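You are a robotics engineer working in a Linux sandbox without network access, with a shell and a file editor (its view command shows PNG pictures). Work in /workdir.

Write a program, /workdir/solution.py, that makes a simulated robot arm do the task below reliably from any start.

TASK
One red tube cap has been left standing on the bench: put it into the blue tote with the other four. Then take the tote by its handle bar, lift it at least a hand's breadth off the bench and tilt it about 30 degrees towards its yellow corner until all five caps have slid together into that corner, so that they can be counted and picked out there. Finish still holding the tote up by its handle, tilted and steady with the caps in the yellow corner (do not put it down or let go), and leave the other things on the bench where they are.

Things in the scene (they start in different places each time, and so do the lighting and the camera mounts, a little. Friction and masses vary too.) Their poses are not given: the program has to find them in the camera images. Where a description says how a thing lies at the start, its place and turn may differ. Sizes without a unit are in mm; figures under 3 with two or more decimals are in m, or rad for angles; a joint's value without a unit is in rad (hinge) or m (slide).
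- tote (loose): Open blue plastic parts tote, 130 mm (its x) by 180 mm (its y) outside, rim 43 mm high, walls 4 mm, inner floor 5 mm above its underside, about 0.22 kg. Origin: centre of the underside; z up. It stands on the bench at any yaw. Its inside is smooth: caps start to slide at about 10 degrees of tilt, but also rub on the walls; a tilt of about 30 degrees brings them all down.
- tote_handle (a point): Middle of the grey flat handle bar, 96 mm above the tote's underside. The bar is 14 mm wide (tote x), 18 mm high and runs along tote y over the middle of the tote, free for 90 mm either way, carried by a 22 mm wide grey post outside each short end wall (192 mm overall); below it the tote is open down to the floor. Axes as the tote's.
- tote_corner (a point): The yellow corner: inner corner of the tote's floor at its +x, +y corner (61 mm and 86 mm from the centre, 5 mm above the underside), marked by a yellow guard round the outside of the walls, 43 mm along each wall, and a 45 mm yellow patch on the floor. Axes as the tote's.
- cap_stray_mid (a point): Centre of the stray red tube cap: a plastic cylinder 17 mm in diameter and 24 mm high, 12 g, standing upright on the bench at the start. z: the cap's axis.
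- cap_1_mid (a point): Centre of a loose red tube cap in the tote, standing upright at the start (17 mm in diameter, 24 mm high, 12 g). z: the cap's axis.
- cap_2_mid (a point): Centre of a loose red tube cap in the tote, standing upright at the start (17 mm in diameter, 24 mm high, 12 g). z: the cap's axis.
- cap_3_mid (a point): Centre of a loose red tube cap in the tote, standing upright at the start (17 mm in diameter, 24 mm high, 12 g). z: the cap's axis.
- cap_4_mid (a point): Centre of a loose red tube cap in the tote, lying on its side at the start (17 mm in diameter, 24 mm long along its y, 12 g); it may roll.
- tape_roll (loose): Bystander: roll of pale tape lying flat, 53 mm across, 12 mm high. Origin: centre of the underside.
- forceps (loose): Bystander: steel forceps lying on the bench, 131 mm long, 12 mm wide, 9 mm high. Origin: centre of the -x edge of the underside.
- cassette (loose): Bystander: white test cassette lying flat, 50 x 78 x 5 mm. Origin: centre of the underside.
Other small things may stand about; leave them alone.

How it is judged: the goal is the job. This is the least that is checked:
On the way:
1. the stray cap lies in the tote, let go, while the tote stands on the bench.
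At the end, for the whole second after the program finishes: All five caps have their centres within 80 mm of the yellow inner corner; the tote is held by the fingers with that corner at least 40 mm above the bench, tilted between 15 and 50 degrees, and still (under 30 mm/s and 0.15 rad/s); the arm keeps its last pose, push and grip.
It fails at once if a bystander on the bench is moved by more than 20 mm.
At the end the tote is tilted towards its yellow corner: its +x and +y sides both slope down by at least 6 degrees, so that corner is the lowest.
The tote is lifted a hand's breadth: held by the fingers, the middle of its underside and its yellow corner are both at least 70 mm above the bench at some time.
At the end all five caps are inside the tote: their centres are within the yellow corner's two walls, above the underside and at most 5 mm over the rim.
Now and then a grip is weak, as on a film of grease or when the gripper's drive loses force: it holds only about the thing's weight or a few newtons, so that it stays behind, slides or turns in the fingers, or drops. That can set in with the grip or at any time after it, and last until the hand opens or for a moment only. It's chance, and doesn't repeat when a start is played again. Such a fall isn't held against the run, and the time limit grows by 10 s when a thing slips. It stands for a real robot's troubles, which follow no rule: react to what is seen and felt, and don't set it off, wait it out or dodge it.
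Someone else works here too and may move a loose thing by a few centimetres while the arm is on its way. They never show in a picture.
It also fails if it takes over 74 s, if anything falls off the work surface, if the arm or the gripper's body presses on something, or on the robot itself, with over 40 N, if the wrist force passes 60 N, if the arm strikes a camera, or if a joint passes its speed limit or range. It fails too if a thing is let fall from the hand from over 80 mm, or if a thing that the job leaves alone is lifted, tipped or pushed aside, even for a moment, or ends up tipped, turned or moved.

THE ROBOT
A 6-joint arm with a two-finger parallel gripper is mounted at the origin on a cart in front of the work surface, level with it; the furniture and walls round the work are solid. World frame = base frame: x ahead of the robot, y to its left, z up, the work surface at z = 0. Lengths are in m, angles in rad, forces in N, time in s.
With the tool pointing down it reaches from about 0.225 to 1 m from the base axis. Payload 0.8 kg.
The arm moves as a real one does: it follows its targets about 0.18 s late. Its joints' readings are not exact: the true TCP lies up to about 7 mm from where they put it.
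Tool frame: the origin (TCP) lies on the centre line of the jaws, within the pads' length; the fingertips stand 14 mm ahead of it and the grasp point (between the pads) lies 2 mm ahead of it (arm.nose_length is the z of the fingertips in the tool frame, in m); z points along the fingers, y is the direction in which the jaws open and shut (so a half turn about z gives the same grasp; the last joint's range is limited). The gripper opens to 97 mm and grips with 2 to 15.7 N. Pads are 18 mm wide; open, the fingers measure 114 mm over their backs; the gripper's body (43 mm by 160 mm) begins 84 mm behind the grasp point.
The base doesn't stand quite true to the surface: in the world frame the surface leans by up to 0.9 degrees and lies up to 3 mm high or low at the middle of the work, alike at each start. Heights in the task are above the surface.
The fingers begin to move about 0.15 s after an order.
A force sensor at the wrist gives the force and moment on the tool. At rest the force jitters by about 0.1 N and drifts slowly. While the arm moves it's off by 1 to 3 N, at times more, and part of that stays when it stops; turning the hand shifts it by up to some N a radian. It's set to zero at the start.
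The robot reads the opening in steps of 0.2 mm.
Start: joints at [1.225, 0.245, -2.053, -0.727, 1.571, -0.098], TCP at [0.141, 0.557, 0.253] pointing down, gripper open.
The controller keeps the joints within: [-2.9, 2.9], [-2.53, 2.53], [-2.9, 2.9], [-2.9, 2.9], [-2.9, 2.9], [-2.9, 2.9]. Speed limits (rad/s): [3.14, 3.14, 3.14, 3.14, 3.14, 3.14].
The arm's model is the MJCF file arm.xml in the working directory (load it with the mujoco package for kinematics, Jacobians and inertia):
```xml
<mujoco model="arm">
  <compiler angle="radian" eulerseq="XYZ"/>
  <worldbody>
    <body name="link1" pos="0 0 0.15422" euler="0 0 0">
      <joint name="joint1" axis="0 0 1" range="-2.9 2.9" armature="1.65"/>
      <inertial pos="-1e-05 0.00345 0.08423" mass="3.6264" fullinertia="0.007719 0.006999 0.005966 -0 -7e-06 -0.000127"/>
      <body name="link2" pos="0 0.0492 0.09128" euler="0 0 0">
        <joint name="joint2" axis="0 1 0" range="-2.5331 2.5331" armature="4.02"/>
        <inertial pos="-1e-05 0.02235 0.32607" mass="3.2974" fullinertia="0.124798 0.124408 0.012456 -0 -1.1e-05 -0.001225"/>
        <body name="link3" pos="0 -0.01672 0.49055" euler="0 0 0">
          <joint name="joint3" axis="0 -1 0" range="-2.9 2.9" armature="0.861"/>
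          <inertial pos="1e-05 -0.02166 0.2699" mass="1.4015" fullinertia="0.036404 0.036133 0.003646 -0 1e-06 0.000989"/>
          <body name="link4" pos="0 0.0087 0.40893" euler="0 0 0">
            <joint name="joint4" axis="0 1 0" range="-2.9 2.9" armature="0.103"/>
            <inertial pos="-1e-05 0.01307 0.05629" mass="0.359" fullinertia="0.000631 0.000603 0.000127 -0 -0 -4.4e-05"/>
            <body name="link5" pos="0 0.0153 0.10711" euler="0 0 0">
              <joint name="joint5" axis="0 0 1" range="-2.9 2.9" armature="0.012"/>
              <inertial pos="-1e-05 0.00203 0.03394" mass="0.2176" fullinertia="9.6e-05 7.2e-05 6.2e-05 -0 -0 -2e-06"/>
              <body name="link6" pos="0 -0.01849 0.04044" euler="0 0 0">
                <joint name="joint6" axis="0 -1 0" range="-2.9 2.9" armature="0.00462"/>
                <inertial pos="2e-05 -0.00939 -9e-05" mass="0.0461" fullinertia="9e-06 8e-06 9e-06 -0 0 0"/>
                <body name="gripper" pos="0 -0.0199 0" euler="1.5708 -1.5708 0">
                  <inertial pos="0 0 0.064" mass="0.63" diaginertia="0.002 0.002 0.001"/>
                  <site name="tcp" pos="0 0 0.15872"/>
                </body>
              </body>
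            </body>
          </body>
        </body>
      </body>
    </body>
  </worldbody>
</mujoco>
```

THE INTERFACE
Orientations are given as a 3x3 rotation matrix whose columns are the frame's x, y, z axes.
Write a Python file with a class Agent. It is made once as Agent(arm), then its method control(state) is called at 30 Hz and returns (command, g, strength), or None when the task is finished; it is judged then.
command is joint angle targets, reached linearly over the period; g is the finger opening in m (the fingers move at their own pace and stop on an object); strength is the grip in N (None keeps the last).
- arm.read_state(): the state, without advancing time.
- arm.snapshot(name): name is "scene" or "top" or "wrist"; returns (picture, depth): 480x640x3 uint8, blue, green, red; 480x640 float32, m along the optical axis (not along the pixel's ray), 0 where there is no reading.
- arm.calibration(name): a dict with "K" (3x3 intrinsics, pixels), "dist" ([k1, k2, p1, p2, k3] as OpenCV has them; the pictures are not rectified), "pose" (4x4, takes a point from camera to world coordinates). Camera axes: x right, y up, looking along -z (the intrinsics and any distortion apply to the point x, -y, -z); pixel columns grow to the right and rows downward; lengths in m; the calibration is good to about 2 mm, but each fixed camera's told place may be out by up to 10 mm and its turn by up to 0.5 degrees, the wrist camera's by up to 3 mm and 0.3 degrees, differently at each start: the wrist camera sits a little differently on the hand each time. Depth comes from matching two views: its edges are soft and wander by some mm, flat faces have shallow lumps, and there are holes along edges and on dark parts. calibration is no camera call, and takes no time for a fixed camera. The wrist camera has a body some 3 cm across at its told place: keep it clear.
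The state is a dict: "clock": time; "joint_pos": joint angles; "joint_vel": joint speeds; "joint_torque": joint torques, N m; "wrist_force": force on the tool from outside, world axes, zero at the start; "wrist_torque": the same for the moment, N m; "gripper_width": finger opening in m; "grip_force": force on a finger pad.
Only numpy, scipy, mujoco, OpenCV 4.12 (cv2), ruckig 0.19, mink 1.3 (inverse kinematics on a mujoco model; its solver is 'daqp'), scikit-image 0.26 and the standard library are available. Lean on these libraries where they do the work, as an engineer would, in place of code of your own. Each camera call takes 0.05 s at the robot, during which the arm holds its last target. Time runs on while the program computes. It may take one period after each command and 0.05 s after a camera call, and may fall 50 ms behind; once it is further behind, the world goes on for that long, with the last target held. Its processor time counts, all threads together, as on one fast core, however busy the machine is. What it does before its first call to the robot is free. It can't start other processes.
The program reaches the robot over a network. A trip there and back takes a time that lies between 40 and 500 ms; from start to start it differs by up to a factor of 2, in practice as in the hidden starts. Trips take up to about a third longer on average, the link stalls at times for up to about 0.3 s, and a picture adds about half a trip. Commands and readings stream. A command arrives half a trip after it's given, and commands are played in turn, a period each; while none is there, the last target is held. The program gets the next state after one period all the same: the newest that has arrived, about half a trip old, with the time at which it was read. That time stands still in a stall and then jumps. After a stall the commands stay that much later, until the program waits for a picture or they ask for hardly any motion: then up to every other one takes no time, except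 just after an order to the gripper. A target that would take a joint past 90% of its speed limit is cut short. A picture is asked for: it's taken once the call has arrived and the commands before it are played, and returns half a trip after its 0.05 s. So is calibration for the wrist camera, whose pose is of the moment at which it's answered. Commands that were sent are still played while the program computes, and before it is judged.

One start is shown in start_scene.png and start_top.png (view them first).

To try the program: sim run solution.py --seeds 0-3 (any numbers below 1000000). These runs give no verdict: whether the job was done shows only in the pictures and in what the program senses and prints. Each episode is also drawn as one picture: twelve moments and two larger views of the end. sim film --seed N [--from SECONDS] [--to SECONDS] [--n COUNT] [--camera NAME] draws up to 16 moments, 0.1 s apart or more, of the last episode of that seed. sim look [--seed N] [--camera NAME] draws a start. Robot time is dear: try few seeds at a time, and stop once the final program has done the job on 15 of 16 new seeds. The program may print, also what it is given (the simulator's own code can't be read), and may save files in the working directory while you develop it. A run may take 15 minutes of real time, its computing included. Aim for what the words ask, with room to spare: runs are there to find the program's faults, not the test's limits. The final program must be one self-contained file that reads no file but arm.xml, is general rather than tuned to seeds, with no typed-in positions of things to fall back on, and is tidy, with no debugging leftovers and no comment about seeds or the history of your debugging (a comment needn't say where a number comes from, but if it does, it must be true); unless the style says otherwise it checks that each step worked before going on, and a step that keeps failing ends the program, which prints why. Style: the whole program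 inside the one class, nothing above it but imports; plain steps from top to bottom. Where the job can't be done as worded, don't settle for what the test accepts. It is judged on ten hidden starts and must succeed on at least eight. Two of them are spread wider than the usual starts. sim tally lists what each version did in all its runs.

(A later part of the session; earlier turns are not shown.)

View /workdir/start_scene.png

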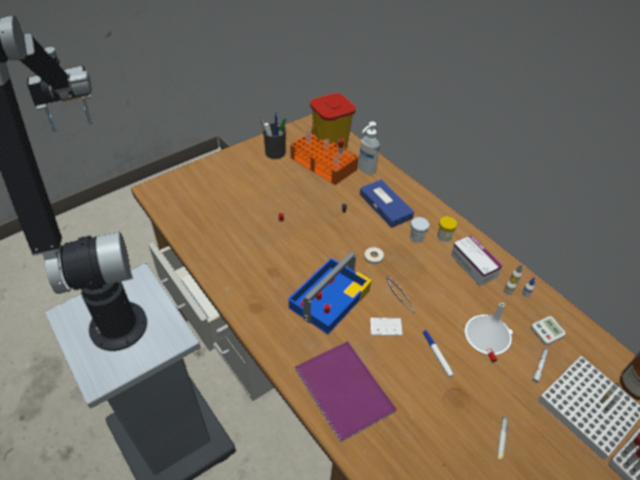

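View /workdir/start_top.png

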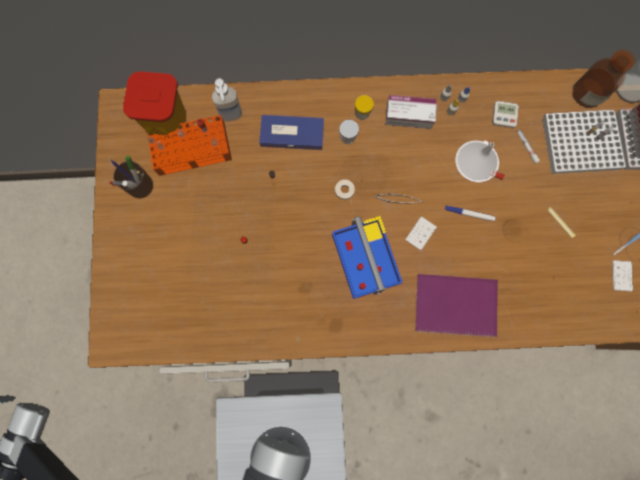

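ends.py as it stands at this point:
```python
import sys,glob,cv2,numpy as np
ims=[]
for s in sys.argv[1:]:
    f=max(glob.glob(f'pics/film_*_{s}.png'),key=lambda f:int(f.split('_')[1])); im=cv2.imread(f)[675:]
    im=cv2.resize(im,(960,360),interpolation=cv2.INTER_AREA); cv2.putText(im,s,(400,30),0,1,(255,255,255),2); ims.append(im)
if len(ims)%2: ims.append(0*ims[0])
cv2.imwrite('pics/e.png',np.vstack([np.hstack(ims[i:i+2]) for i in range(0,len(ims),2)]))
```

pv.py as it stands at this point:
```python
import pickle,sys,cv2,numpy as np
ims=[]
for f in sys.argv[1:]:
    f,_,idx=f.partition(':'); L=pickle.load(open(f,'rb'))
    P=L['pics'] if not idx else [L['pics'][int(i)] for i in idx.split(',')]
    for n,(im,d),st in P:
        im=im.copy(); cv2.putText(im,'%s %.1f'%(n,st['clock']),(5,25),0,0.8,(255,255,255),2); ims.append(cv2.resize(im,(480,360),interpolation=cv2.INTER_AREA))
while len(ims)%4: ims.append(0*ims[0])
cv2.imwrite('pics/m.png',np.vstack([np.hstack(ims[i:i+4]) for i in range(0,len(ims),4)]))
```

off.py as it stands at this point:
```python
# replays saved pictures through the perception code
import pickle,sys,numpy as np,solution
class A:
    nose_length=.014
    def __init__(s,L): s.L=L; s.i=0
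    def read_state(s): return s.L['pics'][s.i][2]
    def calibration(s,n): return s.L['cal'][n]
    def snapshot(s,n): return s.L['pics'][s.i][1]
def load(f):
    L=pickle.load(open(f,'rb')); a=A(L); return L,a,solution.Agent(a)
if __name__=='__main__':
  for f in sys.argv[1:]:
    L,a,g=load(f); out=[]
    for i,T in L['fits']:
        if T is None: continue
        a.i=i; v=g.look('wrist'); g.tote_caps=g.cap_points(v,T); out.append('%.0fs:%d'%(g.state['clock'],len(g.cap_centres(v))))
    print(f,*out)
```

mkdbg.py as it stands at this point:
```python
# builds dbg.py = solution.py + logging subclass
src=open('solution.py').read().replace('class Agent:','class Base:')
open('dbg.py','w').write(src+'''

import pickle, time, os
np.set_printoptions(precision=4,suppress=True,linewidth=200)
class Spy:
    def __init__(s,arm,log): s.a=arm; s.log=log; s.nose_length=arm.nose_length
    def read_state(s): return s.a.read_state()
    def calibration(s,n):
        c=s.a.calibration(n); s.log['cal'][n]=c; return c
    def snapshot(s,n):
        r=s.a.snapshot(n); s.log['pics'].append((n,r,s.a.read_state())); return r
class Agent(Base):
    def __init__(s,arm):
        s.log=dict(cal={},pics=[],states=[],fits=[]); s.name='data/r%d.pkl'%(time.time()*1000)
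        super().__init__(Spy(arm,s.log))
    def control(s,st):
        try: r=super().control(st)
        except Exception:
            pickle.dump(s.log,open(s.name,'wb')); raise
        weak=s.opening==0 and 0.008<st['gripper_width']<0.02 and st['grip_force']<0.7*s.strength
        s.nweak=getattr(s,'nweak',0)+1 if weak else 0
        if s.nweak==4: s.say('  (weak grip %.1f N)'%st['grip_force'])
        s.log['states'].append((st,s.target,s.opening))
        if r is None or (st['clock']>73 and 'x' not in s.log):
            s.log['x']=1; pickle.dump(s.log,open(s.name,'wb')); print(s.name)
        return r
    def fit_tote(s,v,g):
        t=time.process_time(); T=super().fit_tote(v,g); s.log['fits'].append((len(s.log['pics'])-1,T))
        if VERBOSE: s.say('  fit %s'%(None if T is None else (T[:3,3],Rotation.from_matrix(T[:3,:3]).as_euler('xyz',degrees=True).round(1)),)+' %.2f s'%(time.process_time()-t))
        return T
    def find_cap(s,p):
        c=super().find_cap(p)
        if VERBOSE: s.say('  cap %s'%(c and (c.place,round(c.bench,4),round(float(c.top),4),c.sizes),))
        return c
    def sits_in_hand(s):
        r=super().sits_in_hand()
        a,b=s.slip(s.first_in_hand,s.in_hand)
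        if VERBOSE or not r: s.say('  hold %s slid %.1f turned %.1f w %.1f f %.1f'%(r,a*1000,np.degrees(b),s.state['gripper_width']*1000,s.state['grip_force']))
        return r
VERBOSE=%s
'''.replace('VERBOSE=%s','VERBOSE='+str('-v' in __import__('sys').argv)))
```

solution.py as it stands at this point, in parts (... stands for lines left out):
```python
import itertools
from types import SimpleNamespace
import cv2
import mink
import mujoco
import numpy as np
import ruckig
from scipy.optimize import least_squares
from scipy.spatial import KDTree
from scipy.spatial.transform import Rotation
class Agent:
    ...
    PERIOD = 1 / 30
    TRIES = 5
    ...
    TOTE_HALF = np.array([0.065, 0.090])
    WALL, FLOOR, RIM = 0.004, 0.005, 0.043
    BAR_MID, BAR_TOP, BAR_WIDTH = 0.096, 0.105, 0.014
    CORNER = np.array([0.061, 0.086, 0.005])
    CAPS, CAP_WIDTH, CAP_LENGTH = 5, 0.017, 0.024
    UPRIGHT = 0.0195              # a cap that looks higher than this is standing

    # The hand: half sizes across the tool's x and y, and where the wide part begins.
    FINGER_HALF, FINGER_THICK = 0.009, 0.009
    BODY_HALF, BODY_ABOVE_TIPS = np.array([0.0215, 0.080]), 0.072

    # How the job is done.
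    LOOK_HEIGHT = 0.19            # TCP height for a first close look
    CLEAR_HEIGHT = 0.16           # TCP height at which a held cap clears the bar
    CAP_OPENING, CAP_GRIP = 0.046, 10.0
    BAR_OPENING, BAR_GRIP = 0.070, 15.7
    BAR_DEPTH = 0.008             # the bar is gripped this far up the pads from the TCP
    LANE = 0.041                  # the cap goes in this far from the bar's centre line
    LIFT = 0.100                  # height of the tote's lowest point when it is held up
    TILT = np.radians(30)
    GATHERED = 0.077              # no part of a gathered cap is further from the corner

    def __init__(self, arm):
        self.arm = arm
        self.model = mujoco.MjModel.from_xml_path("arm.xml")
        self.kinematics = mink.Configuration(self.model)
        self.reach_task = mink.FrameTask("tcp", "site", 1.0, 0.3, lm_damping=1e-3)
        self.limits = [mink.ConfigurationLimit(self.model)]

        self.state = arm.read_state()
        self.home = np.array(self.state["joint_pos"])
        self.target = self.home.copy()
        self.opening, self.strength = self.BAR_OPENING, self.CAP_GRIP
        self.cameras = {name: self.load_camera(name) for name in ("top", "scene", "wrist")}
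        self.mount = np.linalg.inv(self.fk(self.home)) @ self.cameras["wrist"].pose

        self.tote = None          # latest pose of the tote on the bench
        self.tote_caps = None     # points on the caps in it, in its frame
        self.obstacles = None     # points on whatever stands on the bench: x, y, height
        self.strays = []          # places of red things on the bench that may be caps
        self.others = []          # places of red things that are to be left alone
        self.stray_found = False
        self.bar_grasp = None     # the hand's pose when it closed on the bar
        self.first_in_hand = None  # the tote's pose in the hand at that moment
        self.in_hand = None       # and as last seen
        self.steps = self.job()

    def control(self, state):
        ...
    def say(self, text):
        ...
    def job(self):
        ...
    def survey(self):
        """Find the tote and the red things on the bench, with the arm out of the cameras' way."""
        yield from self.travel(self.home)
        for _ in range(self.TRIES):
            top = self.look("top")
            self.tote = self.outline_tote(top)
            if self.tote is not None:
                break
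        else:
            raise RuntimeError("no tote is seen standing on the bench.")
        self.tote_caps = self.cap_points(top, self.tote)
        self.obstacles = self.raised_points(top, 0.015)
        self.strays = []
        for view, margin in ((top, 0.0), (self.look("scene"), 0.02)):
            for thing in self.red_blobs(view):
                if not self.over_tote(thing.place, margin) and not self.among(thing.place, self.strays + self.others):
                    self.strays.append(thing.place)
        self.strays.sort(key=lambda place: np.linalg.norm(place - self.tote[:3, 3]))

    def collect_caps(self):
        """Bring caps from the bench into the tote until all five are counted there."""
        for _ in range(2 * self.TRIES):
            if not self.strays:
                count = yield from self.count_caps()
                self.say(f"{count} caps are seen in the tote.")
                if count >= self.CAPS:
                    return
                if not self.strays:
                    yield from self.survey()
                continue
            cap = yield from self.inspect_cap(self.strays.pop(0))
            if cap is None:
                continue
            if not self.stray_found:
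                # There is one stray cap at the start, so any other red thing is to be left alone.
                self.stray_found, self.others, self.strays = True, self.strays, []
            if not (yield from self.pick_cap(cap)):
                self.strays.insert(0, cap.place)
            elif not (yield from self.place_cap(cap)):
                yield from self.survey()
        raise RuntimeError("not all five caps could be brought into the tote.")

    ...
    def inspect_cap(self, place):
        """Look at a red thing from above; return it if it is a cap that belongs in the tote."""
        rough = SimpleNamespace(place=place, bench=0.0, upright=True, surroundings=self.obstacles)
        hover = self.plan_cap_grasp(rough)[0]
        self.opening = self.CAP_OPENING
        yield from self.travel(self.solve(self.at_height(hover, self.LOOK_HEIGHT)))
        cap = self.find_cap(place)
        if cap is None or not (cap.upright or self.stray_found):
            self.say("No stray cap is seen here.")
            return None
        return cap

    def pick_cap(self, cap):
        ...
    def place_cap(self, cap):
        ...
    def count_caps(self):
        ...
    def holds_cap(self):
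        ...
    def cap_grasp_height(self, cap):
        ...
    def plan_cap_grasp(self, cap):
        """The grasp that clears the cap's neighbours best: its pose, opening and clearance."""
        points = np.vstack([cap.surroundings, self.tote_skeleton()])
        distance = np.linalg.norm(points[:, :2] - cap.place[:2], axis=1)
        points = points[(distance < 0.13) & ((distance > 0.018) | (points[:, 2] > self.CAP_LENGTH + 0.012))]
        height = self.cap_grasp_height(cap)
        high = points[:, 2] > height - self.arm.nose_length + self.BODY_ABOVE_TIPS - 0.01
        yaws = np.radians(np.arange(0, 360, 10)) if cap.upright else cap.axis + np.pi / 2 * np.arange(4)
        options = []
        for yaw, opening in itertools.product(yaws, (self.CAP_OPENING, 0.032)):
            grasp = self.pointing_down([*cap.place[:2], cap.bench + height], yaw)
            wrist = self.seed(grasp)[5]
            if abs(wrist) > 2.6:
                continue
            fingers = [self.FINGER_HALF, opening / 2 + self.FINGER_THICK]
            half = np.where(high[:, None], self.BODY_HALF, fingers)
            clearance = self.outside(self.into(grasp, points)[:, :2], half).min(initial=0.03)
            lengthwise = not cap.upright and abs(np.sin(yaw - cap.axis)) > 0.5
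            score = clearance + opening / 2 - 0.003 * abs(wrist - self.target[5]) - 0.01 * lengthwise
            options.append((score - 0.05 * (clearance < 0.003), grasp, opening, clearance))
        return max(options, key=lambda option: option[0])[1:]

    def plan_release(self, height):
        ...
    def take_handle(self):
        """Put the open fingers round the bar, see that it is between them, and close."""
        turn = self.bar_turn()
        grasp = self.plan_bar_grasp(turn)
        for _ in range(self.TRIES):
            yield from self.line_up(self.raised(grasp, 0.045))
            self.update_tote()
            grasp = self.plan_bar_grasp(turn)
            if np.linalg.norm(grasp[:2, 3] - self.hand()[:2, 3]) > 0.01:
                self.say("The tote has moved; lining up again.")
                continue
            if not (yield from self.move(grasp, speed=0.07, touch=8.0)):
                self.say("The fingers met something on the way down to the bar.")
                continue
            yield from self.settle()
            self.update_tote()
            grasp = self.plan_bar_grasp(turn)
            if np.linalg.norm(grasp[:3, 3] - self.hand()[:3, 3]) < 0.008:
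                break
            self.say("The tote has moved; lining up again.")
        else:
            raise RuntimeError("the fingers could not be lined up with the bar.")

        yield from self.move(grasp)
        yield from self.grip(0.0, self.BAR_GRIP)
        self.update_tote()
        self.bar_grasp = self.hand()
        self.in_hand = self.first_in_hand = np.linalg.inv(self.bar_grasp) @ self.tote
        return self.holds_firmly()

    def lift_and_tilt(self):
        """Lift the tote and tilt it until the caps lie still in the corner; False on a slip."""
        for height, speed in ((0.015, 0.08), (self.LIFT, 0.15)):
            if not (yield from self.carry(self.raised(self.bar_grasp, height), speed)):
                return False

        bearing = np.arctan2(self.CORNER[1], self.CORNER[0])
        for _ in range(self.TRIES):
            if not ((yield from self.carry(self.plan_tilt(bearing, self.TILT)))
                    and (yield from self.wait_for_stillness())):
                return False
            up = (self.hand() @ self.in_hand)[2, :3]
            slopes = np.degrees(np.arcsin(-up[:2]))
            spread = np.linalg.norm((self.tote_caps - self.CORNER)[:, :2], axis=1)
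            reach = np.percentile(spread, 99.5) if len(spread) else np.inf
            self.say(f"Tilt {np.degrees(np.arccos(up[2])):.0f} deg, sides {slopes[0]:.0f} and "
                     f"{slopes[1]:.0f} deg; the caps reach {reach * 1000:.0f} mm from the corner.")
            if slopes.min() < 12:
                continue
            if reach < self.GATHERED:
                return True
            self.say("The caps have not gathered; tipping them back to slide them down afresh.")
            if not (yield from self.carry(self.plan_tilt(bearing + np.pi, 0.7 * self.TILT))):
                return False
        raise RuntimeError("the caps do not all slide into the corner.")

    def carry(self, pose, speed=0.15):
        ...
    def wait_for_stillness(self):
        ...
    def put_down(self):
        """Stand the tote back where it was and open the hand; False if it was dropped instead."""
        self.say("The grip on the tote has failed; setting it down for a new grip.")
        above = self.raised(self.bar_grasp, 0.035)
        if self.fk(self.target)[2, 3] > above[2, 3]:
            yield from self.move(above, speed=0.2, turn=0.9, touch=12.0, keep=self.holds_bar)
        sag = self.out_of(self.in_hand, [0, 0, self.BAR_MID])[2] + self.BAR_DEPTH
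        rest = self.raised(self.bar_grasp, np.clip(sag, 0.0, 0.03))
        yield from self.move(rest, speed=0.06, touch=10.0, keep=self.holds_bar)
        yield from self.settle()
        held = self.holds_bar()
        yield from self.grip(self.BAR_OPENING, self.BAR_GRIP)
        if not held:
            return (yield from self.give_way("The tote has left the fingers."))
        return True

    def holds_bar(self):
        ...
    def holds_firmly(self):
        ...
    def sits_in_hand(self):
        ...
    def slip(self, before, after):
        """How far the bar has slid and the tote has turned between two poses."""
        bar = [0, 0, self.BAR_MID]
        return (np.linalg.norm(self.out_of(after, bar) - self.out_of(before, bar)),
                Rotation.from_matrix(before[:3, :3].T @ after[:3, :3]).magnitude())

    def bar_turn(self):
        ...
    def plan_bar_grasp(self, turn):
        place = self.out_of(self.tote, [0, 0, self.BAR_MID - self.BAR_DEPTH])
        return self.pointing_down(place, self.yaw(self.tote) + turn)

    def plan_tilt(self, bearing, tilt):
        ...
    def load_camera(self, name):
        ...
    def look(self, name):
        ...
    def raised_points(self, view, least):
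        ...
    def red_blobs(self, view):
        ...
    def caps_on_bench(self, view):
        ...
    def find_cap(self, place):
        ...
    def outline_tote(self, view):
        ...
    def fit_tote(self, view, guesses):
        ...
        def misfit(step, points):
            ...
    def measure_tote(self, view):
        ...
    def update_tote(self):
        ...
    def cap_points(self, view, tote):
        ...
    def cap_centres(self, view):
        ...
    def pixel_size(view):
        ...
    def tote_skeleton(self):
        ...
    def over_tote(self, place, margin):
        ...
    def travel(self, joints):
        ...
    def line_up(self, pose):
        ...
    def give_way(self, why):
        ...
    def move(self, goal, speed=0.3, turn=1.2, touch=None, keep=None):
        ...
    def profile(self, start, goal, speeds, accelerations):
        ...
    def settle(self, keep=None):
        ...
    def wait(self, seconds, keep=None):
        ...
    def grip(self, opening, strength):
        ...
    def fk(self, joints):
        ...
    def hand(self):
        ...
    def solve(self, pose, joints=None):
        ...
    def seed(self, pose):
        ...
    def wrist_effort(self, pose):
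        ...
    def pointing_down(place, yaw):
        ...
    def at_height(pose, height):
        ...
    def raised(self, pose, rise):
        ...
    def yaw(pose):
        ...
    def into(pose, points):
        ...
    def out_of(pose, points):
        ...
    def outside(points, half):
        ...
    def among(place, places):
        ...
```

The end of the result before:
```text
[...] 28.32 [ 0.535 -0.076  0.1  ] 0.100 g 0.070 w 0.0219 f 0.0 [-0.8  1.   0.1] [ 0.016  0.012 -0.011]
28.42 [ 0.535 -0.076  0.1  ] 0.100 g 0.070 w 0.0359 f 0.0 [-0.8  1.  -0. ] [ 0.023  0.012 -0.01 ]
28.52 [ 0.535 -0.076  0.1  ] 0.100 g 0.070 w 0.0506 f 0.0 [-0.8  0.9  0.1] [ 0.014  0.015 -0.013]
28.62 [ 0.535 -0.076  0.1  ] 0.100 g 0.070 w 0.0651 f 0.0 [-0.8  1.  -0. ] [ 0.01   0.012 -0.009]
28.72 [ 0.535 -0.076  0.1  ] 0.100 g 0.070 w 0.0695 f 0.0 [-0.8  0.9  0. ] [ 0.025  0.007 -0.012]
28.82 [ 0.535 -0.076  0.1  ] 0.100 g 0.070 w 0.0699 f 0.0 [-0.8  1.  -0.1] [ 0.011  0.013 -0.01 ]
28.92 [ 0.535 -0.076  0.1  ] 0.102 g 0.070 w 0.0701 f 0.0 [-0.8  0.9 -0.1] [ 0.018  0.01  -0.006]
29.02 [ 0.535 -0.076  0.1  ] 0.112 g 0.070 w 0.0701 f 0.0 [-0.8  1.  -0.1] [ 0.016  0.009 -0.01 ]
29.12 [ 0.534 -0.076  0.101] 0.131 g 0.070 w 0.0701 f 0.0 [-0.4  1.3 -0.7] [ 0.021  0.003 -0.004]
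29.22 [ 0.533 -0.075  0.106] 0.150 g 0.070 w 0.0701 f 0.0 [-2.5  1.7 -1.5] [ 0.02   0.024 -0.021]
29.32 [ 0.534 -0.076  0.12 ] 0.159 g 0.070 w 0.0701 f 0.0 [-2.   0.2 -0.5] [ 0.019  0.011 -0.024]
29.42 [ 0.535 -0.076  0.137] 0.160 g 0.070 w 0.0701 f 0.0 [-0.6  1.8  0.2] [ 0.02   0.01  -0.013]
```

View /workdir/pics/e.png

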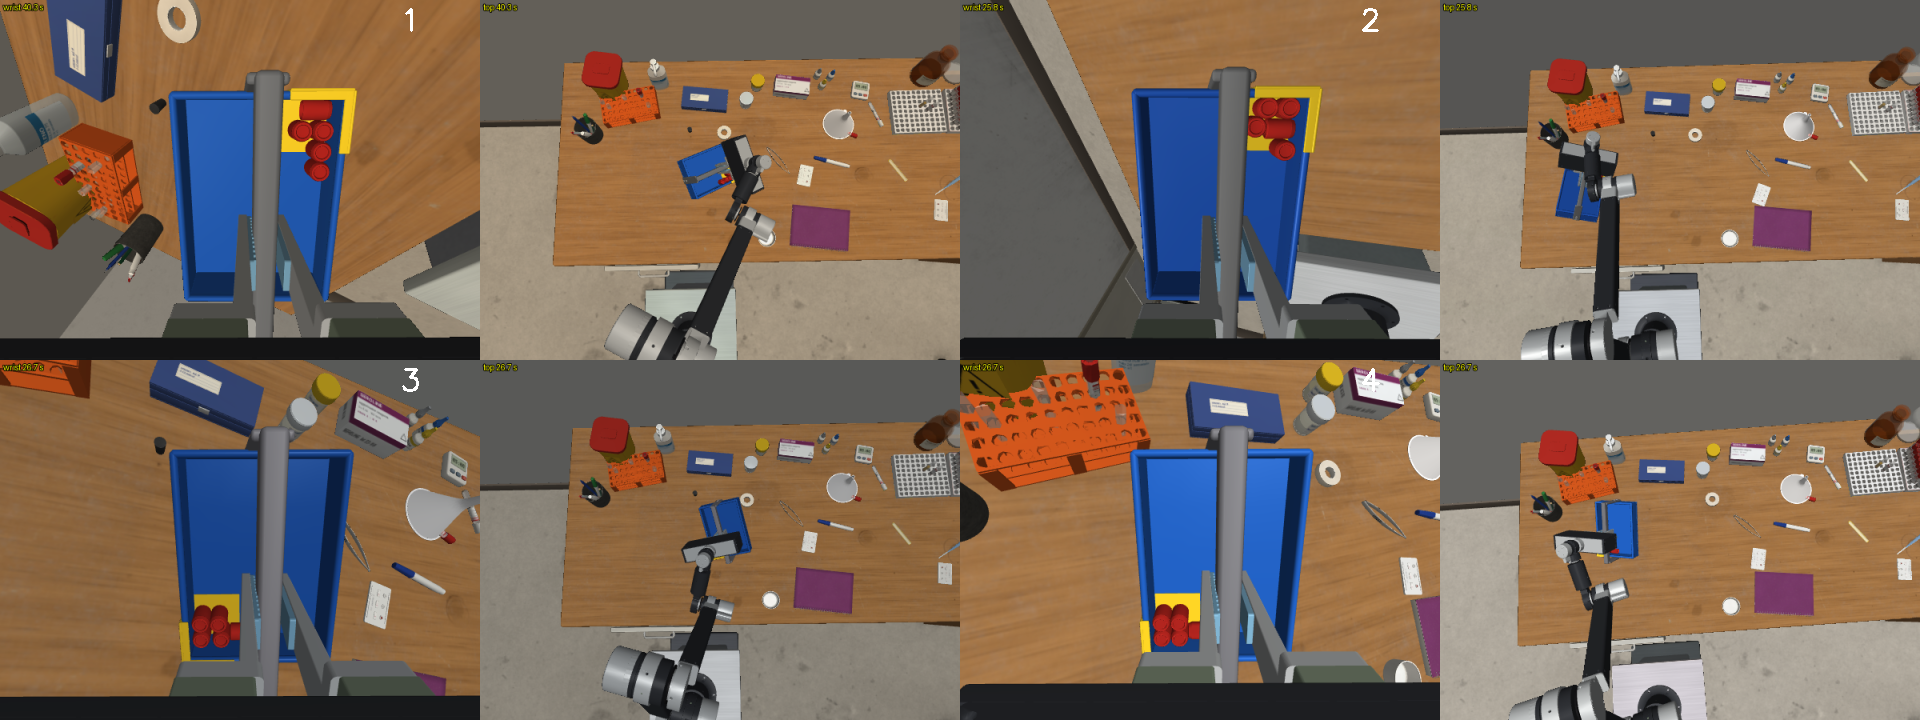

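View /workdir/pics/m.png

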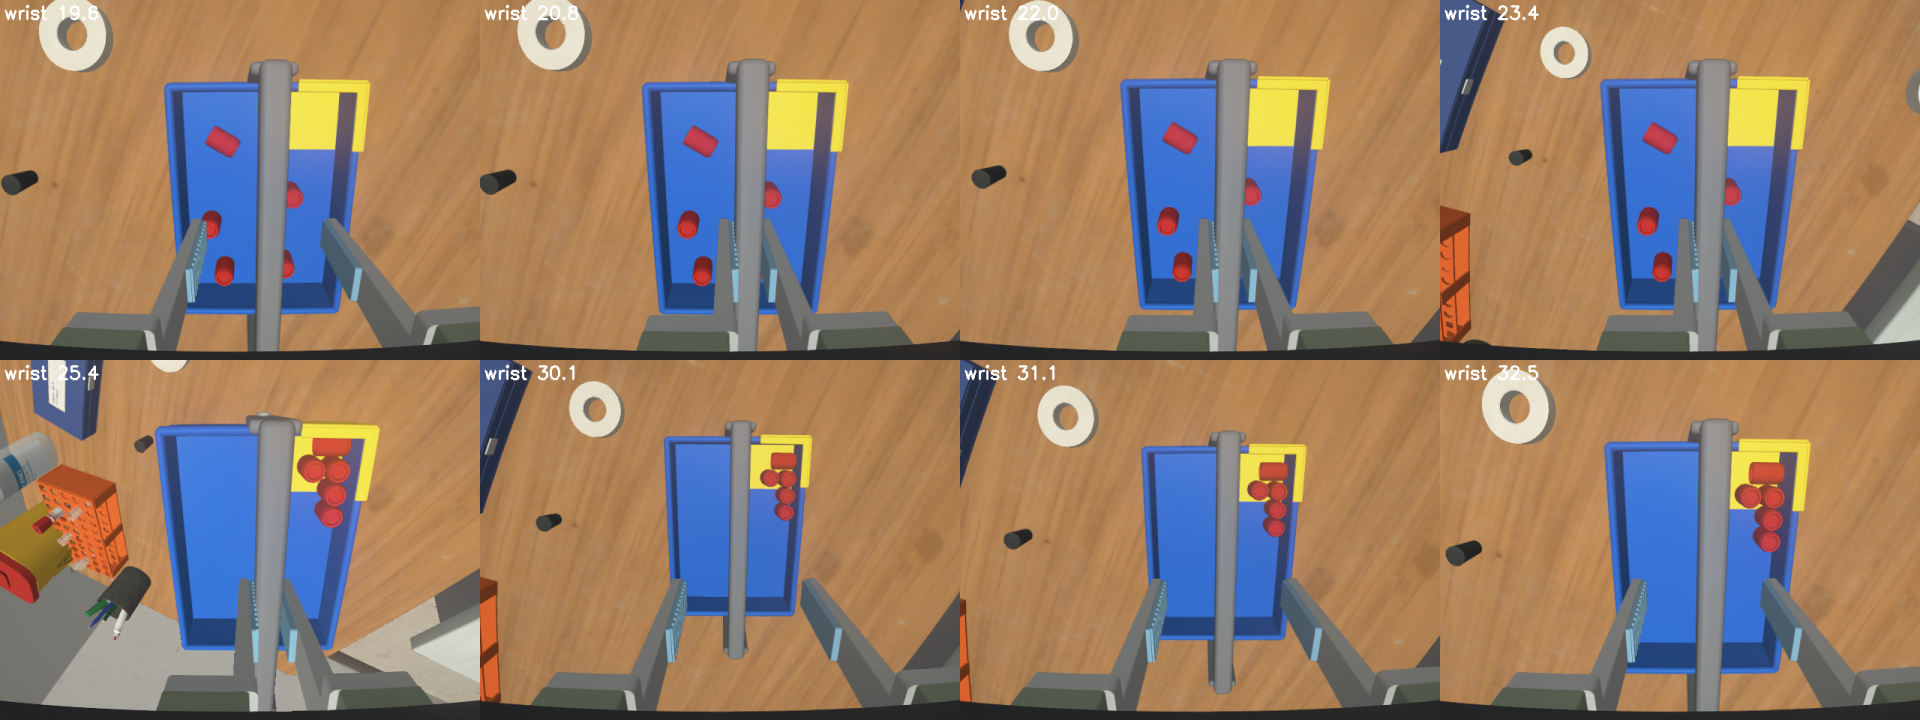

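```bash
cd /workdir; cat > edit.py <<'E'
s=open('solution.py').read()
def rep(a,b):
    global s
    assert s.count(a)==1,a
    s=s.replace(a,b)
rep('''    BAR_DEPTH = 0.008             # the bar is gripped this far up the pads from the TCP
''','''    BAR_DEPTH = 0.008             # the bar is gripped this far up the pads from the TCP
    BAR_OFFSET = -0.010           # and this far along it, over the tilted load's centre of mass
''')
rep("[0, 0, self.BAR_MID - self.BAR_DEPTH]","[0, self.BAR_OFFSET, self.BAR_MID - self.BAR_DEPTH]")
rep("bar = [0, 0, self.BAR_MID]","bar = [0, self.BAR_OFFSET, self.BAR_MID]")
rep('''        above = self.raised(self.bar_grasp, 0.035)
''','''        rest = self.tote @ np.linalg.inv(self.in_hand)
        above = self.raised(rest, 0.035)
''')
rep('''        sag = self.out_of(self.in_hand, [0, 0, self.BAR_MID])[2] + self.BAR_DEPTH
        rest = self.raised(self.bar_grasp, np.clip(sag, 0.0, 0.03))
        yield from self.move(rest, speed=0.06,''','''        yield from self.move(rest, speed=0.05,''')
rep('''        self.bar_grasp = self.hand()
        self.in_hand = self.first_in_hand = np.linalg.inv(self.bar_grasp) @ self.tote''','''        self.in_hand = self.first_in_hand = np.linalg.inv(self.hand()) @ self.tote''')
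rep('''        for height, speed in ((0.015''','''        grasp = self.fk(self.target)
        for height, speed in ((0.015''')
rep("self.raised(self.bar_grasp, height)","self.raised(grasp, height)")
rep('''        self.bar_grasp = None     # the hand's pose when it closed on the bar
        self.first_in_hand = None  # the tote's pose in the hand at that moment
        self.in_hand = None       # and as last seen
''','''        self.in_hand = None       # the tote's pose in the hand, as last seen
        self.as_gripped = None    # the same, when the fingers closed
''')
s=s.replace('first_in_hand','as_gripped')
rep('''        high = points[:, 2] > height - self.arm.nose_length + self.BODY_ABOVE_TIPS - 0.01
''','''        high = points[:, 2] > height - self.arm.nose_length + self.BODY_ABOVE_TIPS - 0.01
        tall = points[:, 2] > height - self.mount[2, 3] - self.CAMERA_RADIUS
''')
rep('''            clearance = self.outside(self.into(grasp, points)[:, :2], half).min(initial=0.03)
''','''            local = self.into(grasp, points)[:, :2]
            to_camera = np.linalg.norm(local[tall] - self.mount[:2, 3], axis=1) - self.CAMERA_RADIUS
            clearance = np.append(self.outside(local, half), to_camera).min(initial=0.03)
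''')
rep('''np.array([0.0215, 0.080]), 0.072
''','''np.array([0.0215, 0.080]), 0.072
    CAMERA_RADIUS = 0.03
''')
open('solution.py','w').write(s)
E
python edit.py; sed -i 's/first_in_hand/as_gripped/' mkdbg.py; sed -i 's/if VERBOSE or not r: s.say/if VERBOSE or not r or b>0.04: s.say/' mkdbg.py; python mkdbg.py; sim run dbg.py --seeds 5-12
```

```text
seed 5: ran (27.21 s, 0.18 s of it while the program computed)
  peaks (forces smoothed over 0.04 s; joint_speed as a share of its limit): {'wrist_N': 6.29, 'joint_speed': 0.69}
  printed:
    [ 16.4 s] 5 caps are seen in the tote.
    [ 25.8 s] Tilt 30 deg, sides 17 and 24 deg; the caps reach 51 mm from the corner.
    [ 25.8 s] Done: the tote is held up, tilted and steady, with the caps in its corner.
    data/r1799218711589.pkl
seed 6: ran (28.07 s, 0.11 s of it while the program computed)
  peaks (forces smoothed over 0.04 s; joint_speed as a share of its limit): {'wrist_N': 5.6, 'joint_speed': 0.68}
  printed:
    [ 17.4 s] 5 caps are seen in the tote.
    [ 26.7 s] Tilt 30 deg, sides 17 and 24 deg; the caps reach 51 mm from the corner.
    [ 26.7 s] Done: the tote is held up, tilted and steady, with the caps in its corner.
    data/r1799218711514.pkl
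seed 7: ran (36.46 s, 0.13 s of it while the program computed)
  peaks (forces smoothed over 0.04 s; joint_speed as a share of its limit): {'wrist_N': 7.55, 'joint_speed': 0.68}
  printed:
    [ 17.6 s] 5 caps are seen in the tote.
    [ 22.6 s]   hold False slid 15.5 turned 0.6 w 13.9 f 14.1
    [ 22.6 s] The grip on the tote has failed; setting it down for a new grip.
    [ 25.7 s] 5 caps are seen in the tote.
    [ 35.0 s] Tilt 30 deg, sides 17 and 24 deg; the caps reach 51 mm from the corner.
    [ 35.0 s] Done: the tote is held up, tilted and steady, with the caps in its corner.
    data/r1799218711560.pkl
seed 8: ran (27.87 s, 0.11 s of it while the program computed)
  peaks (forces smoothed over 0.04 s; joint_speed as a share of its limit): {'wrist_N': 3.19, 'joint_speed': 0.69}; upsets: ['cap_stray was moved 16 mm at 2.1 s']
  printed:
    [ 17.7 s] 5 caps are seen in the tote.
    [ 26.5 s] Tilt 30 deg, sides 16 and 24 deg; the caps reach 51 mm from the corner.
    [ 26.5 s] Done: the tote is held up, tilted and steady, with the caps in its corner.
    data/r1799218711589.pkl
seed 9: ran (27.66 s, 0.06 s of it while the program computed)
  peaks (forces smoothed over 0.04 s; joint_speed as a share of its limit): {'wrist_N': 4.09, 'joint_speed': 0.68}; upsets: ['cap_stray was moved 22 mm at 1.7 s']
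  printed:
    [ 16.9 s] 5 caps are seen in the tote.
    [ 26.3 s] Tilt 29 deg, sides 16 and 24 deg; the caps reach 46 mm from the corner.
    [ 26.3 s] Done: the tote is held up, tilted and steady, with the caps in its corner.
    data/r1799218753624.pkl
seed 10: ran (26.24 s, 0.12 s of it while the program computed)
  peaks (forces smoothed over 0.04 s; joint_speed as a share of its limit): {'wrist_N': 5.78, 'joint_speed': 0.69}
  printed:
    [ 15.9 s] 5 caps are seen in the tote.
    [ 24.8 s] Tilt 30 deg, sides 16 and 24 deg; the caps reach 50 mm from the corner.
    [ 24.8 s] Done: the tote is held up, tilted and steady, with the caps in its corner.
    data/r1799218753522.pkl
seed 11: ran (26.97 s, 0.06 s of it while the program computed)
  peaks (forces smoothed over 0.04 s; joint_speed as a share of its limit): {'wrist_N': 12.25, 'joint_speed': 0.69}
  printed:
    [ 16.8 s] 5 caps are seen in the tote.
    [ 25.6 s] Tilt 30 deg, sides 17 and 24 deg; the caps reach 51 mm from the corner.
    [ 25.6 s] Done: the tote is held up, tilted and steady, with the caps in its corner.
    data/r1799218756286.pkl
seed 12: ran (38.53 s, 0.16 s of it while the program computed)
  peaks (forces smoothed over 0.04 s; joint_speed as a share of its limit): {'wrist_N': 6.82, 'joint_speed': 0.69}
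  printed:
    [  3.1 s] No stray cap is seen here.
    [ 20.0 s] 5 caps are seen in the tote.
    [ 24.7 s]   hold False slid 12.6 turned 0.7 w 13.9 f 15.7
    [ 24.7 s] The grip on the tote has failed; setting it down for a new grip.
    [ 28.0 s] 5 caps are seen in the tote.
    [ 37.1 s] Tilt 30 deg, sides 17 and 24 deg; the caps reach 44 mm from the corner.
    [ 37.1 s] Done: the tote is held up, tilted and steady, with the caps in its corner.
    data/r1799218772847.pkl
seed 5 drawn, picture: /workdir/pics/film_15_5.png
seed 6 drawn, picture: /workdir/pics/film_15_6.png
seed 7 drawn, picture: /workdir/pics/film_15_7.png
seed 8 drawn, picture: /workdir/pics/film_15_8.png
seed 9 drawn, picture: /workdir/pics/film_15_9.png
seed 10 drawn, picture: /workdir/pics/film_15_10.png
seed 11 drawn, picture: /workdir/pics/film_15_11.png
seed 12 drawn, picture: /workdir/pics/film_15_12.png
8 run
```

```bash
cd /workdir; python ends.py 5 6 7 8 9 10 11 12; python pv.py data/r1799218772847.pkl:0,1,2,3; cat > c.py <<'E'
from off import *
L,a,g=load('data/r1799218772847.pkl')
for i in (0,1,2,3):
    a.i=i; v=g.look(L['pics'][i][0])
    if i==0: g.tote=g.outline_tote(v); print(g.tote[:3,3])
    for t in g.red_blobs(v): print(i,t.place.round(3),round(t.top,4),t.sizes.round(4),g.outside(g.into(g.tote,t.place)[:2],g.TOTE_HALF).round(3))
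import glob
for f in sorted(glob.glob('data/r*'))[-8:]:
    L=pickle.load(open(f,'rb')); q=np.array([s[0]['joint_pos'] for s in L['states']]); F=np.array([np.linalg.norm(s[0]['wrist_force']) for s in L['states']])
    print(f,q.min(0).round(2),q.max(0).round(2),F.max().round(1),L['states'][F.argmax()][0]['clock'])
E
python c.py
```

View /workdir/pics/e.png

View /workdir/pics/m.png

```text
[ 0.47090551 -0.24499922 -0.00582866]
0 [ 0.699 -0.616 -0.   ] 0.0103 [0.0165 0.0238] 0.334
0 [ 0.474 -0.181  0.003] 0.0178 [0.0138 0.0241] -0.03
0 [ 0.468 -0.306  0.002] 0.018 [0.0083 0.0113] -0.033
0 [ 0.435 -0.24   0.006] 0.0209 [0.0109 0.0138] -0.03
0 [0.413 0.219 0.007] 0.0151 [0.0148 0.0176] 0.356
0 [ 0.417 -0.293  0.002] 0.0177 [0.011  0.0143] -0.024
1 [ 0.475 -0.191  0.007] 0.0166 [0.0162 0.0214] -0.04
1 [ 0.437 -0.252  0.011] 0.0234 [0.0108 0.0235] -0.037
1 [ 0.422 -0.299  0.01 ] 0.0275 [0.0119 0.0161] -0.02
1 [ 0.699 -0.627  0.007] 0.0141 [0.0147 0.0267] 0.342
2 [ 0.694 -0.623 -0.001] 0.0164 [0.0192 0.0284] 0.336
2 [ 0.702 -0.605 -0.001] 0.0149 [0.0023 0.0137] 0.327
3 [0.406 0.204 0.01 ] 0.0221 [0.0172 0.021 ] 0.342
data/r1799218532410.pkl [-0.32  0.25 -2.45 -1.76  1.49 -0.52] [ 1.22  0.71 -2.05 -0.73  1.57  1.12] 4.6 23.425
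data/r1799218711514.pkl [-0.34  0.25 -2.17 -1.29  1.12 -1.32] [ 1.22  0.82 -1.8  -0.73  1.57  0.32] 6.6 21.6
data/r1799218711560.pkl [-0.44  0.25 -2.39 -1.44  1.56 -0.55] [ 1.22  0.71 -1.79 -0.07  1.62  1.1 ] 9.7 29.95
data/r1799218711589.pkl [-0.39  0.19 -2.42 -1.42  1.22 -1.57] [ 1.22  0.72 -2.02 -0.29  1.57  0.05] 5.6 1.1667
data/r1799218753522.pkl [-0.38  0.16 -2.49 -1.62  1.23 -1.48] [ 1.22  0.73 -1.81 -0.22  1.57  0.11] 6.2 19.9917
data/r1799218753624.pkl [-0.35  0.25 -2.34 -1.46  1.57 -0.52] [ 1.22  0.7  -1.82 -0.07  1.63  1.07] 4.7 21.1167
data/r1799218756286.pkl [-0.45  0.25 -2.26 -1.37  1.17 -1.7 ] [ 1.22  0.72 -1.9  -0.31  1.57 -0.08] 13.9 20.8167
data/r1799218772847.pkl [-0.78  0.16 -2.48 -1.58  1.15 -1.77] [ 1.22  0.95 -0.98 -0.36  1.57  1.49] 8.6 2.0917
```

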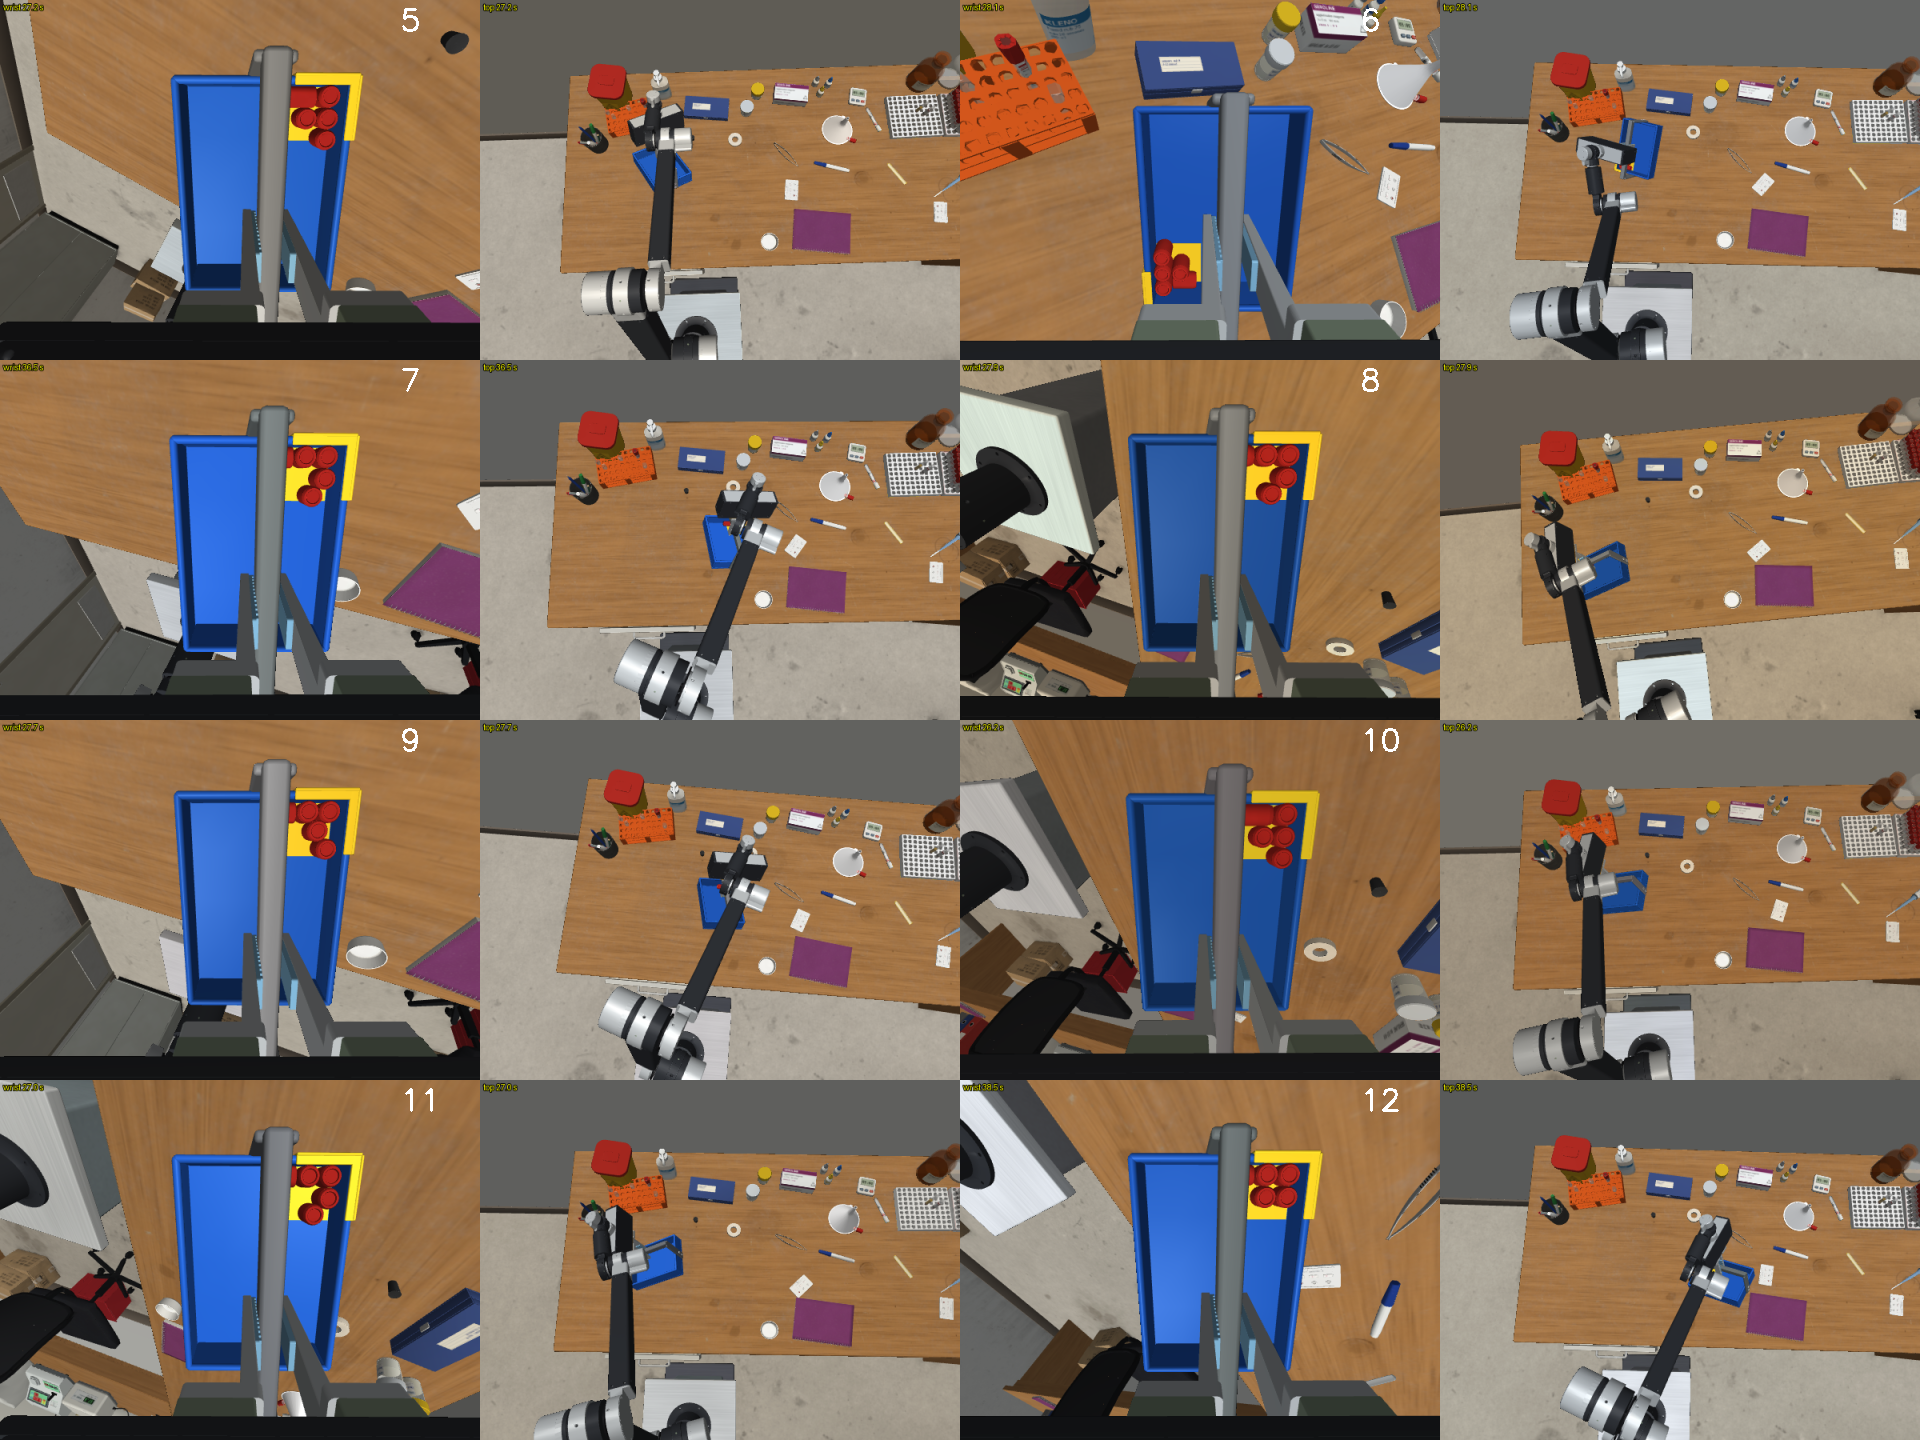

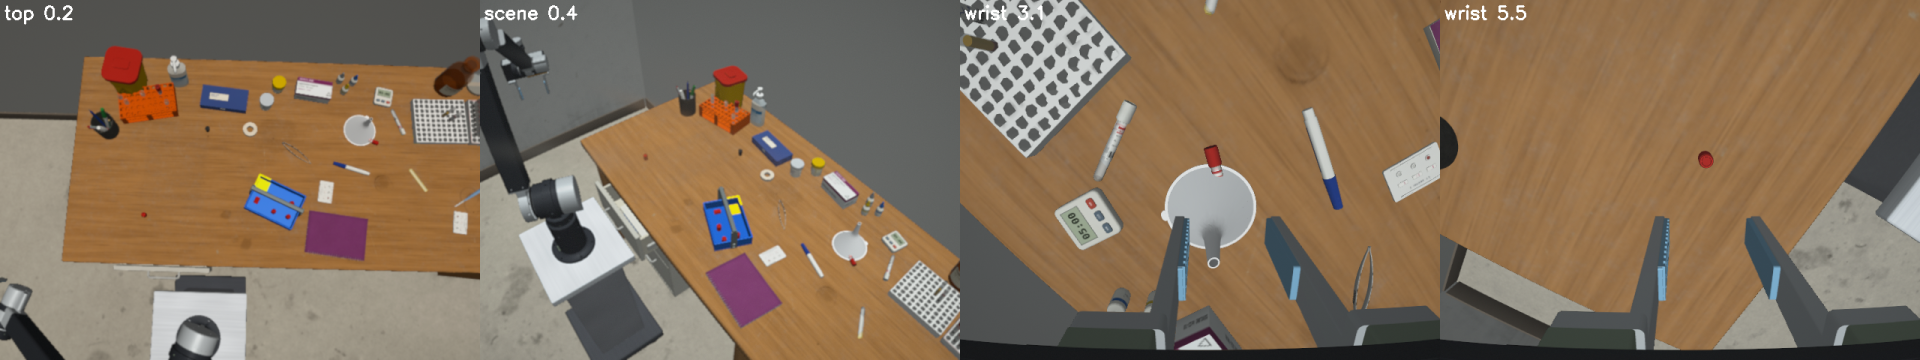

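```bash
cd /workdir; cat > edit.py <<'E'
s=open('solution.py').read()
def rep(a,b):
    global s
    assert s.count(a)==1,a
    s=s.replace(a,b)
rep('''            for thing in self.red_blobs(view):
                if not self.over_tote''','''            # Tall, round things come first: they are the most like a standing cap.
            for thing in sorted(self.red_blobs(view), key=lambda thing: thing.sizes[1] - thing.top):
                if not self.over_tote''')
rep('''        self.strays.sort(key=lambda place: np.linalg.norm(place - self.tote[:3, 3]))
''','')
rep('''                self.stray_found, self.others, self.strays = True, self.strays, []
''','''                self.others += self.strays
                self.strays, self.stray_found = [], True
''')
rep('''        if cap is None or not (cap.upright or self.stray_found):
            self.say("No stray cap is seen here.")
            return None
''','''        if cap is None:
            self.say("No cap is seen here.")
        elif not (cap.upright or self.stray_found):
            self.say("This red thing is not the standing cap; it is left alone.")
            self.others.append(cap.place)
            return None
''')
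open('solution.py','w').write(s)
E
python edit.py; python mkdbg.py; cat > mkinj.py <<'E'
src=open('dbg.py').read().replace('class Agent(Base):','class Mid(Base):')
for name,body in dict(
 droptote='''
        if s.in_hand is not None and not s.fired and s.opening==0 and s.fk(s.target)[2,2]>-np.cos(0.45): s.fired=st['clock']; s.say('INJECT')
        if s.fired and st['clock']<s.fired+0.5 and r: return r[0],0.04,r[2]
        if s.fired and st['clock']<s.fired+1.2 and r: return r
''',
 dropcap='''
        if s.in_hand is None and not s.fired and s.opening==0 and s.hand()[2,3]>0.075: s.fired=st['clock']; s.say('INJECT')
        if s.fired and st['clock']<s.fired+0.25 and r: return r[0],0.03,r[2]
''',
 weak='''
        if s.in_hand is not None and not s.fired and s.opening==0 and s.fk(s.target)[2,2]>-np.cos(0.45): s.fired=st['clock']; s.on=True; s.say('INJECT')
        if s.fired and s.opening>0: s.on=False
        if s.fired and s.on and r: return r[0],r[1],2.0
''',
 tip='''
        if s.in_hand is not None and not s.fired: s.GATHERED=0.01
        if s.in_hand is not None and (s.hand()@s.in_hand)[2,1]>0.1: s.fired=1; s.GATHERED=Base.GATHERED
''').items():
    open('inj_%s.py'%name,'w').write(src+'''
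class Agent(Mid):
    fired=0
    def control(s,st):
        r=super().control(st)'''+body+'''        return r
''')
E
python mkinj.py; sim run inj_droptote.py --seeds 13-14; sim run inj_dropcap.py --seeds 15;  sim run inj_weak.py --seeds 16; sim run inj_tip.py --seeds 3
```

```text
seed 13: ran (54.56 s, 0.12 s of it while the program computed)
  peaks (forces smoothed over 0.04 s; joint_speed as a share of its limit): {'wrist_N': 5.17, 'joint_speed': 0.68}; upsets: ['cap_stray was moved 32 mm at 1.5 s']
  printed:
    [ 16.6 s] 5 caps are seen in the tote.
    [ 24.3 s] INJECT
    [ 24.6 s] The grip on the tote has failed; setting it down for a new grip.
    [ 26.4 s] The tote has left the fingers.
    [ 33.7 s] 5 caps are seen in the tote.
    [ 38.3 s] The grip on the tote has failed; setting it down for a new grip.
    [ 38.4 s]   (weak grip 7.2 N)
    [ 43.2 s] 5 caps are seen in the tote.
    [ 53.2 s] Tilt 30 deg, sides 17 and 24 deg; the caps reach 55 mm from the corner.
    [ 53.2 s] Done: the tote is held up, tilted and steady, with the caps in its corner.
    data/r1799218897356.pkl
seed 14: ran (41.97 s, 0.1 s of it while the program computed)
  peaks (forces smoothed over 0.04 s; joint_speed as a share of its limit): {'wrist_N': 9.07, 'joint_speed': 0.69}
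  printed:
    [ 17.2 s] 5 caps are seen in the tote.
    [ 24.5 s] INJECT
    [ 24.7 s] The grip on the tote has failed; setting it down for a new grip.
    [ 26.6 s] The tote has left the fingers.
    [ 31.7 s] 5 caps are seen in the tote.
    [ 40.6 s] Tilt 30 deg, sides 17 and 24 deg; the caps reach 68 mm from the corner.
    [ 40.6 s] Done: the tote is held up, tilted and steady, with the caps in its corner.
    data/r1799218897418.pkl
seed 13 drawn, picture: /workdir/pics/film_17_13.png
seed 14 drawn, picture: /workdir/pics/film_17_14.png
2 run
seed 15: ran (41.72 s)
  peaks (forces smoothed over 0.04 s; joint_speed as a share of its limit): {'wrist_N': 6.51, 'joint_speed': 0.69}
  printed:
    [  7.9 s] INJECT
    [  9.7 s] The cap was lost on the way to the tote.
    [ 31.2 s] 5 caps are seen in the tote.
    [ 40.4 s] Tilt 30 deg, sides 16 and 24 deg; the caps reach 50 mm from the corner.
    [ 40.4 s] Done: the tote is held up, tilted and steady, with the caps in its corner.
    data/r1799219136232.pkl
seed 15 drawn, picture: /workdir/pics/film_18_15.png
1 run
seed 16: ran (42.23 s)
  peaks (forces smoothed over 0.04 s; joint_speed as a share of its limit): {'wrist_N': 5.27, 'joint_speed': 0.7}; upsets: ['cap_stray was moved 20 mm at 1.4 s']
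  printed:
    [  3.1 s] This red thing is not the standing cap; it is left alone.
    [ 19.4 s] 5 caps are seen in the tote.
    [ 26.8 s] INJECT
    [ 26.9 s] The grip on the tote has failed; setting it down for a new grip.
    [ 27.0 s]   (weak grip 2.0 N)
    [ 31.6 s] 5 caps are seen in the tote.
    [ 40.9 s] Tilt 30 deg, sides 16 and 24 deg; the caps reach 44 mm from the corner.
    [ 40.9 s] Done: the tote is held up, tilted and steady, with the caps in its corner.
    data/r1799219269311.pkl
seed 16 drawn, picture: /workdir/pics/film_19_16.png
1 run
seed 3: ran (32.95 s, 0.05 s of it while the program computed)
  peaks (forces smoothed over 0.04 s; joint_speed as a share of its limit): {'wrist_N': 5.97, 'joint_speed': 0.69}; upsets: ['cap_stray was moved 25 mm at 1.4 s']
  printed:
    [  7.9 s]   (weak grip 2.1 N)
    [ 16.4 s] 5 caps are seen in the tote.
    [ 25.3 s] Tilt 30 deg, sides 17 and 23 deg; the caps reach 44 mm from the corner.
    [ 25.3 s] The caps have not gathered; tipping them back to slide them down afresh.
    [ 31.6 s] Tilt 29 deg, sides 16 and 23 deg; the caps reach 54 mm from the corner.
    [ 31.6 s] Done: the tote is held up, tilted and steady, with the caps in its corner.
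    data/r1799219417067.pkl
seed 3 drawn, picture: /workdir/pics/film_20_3.png
1 run
```

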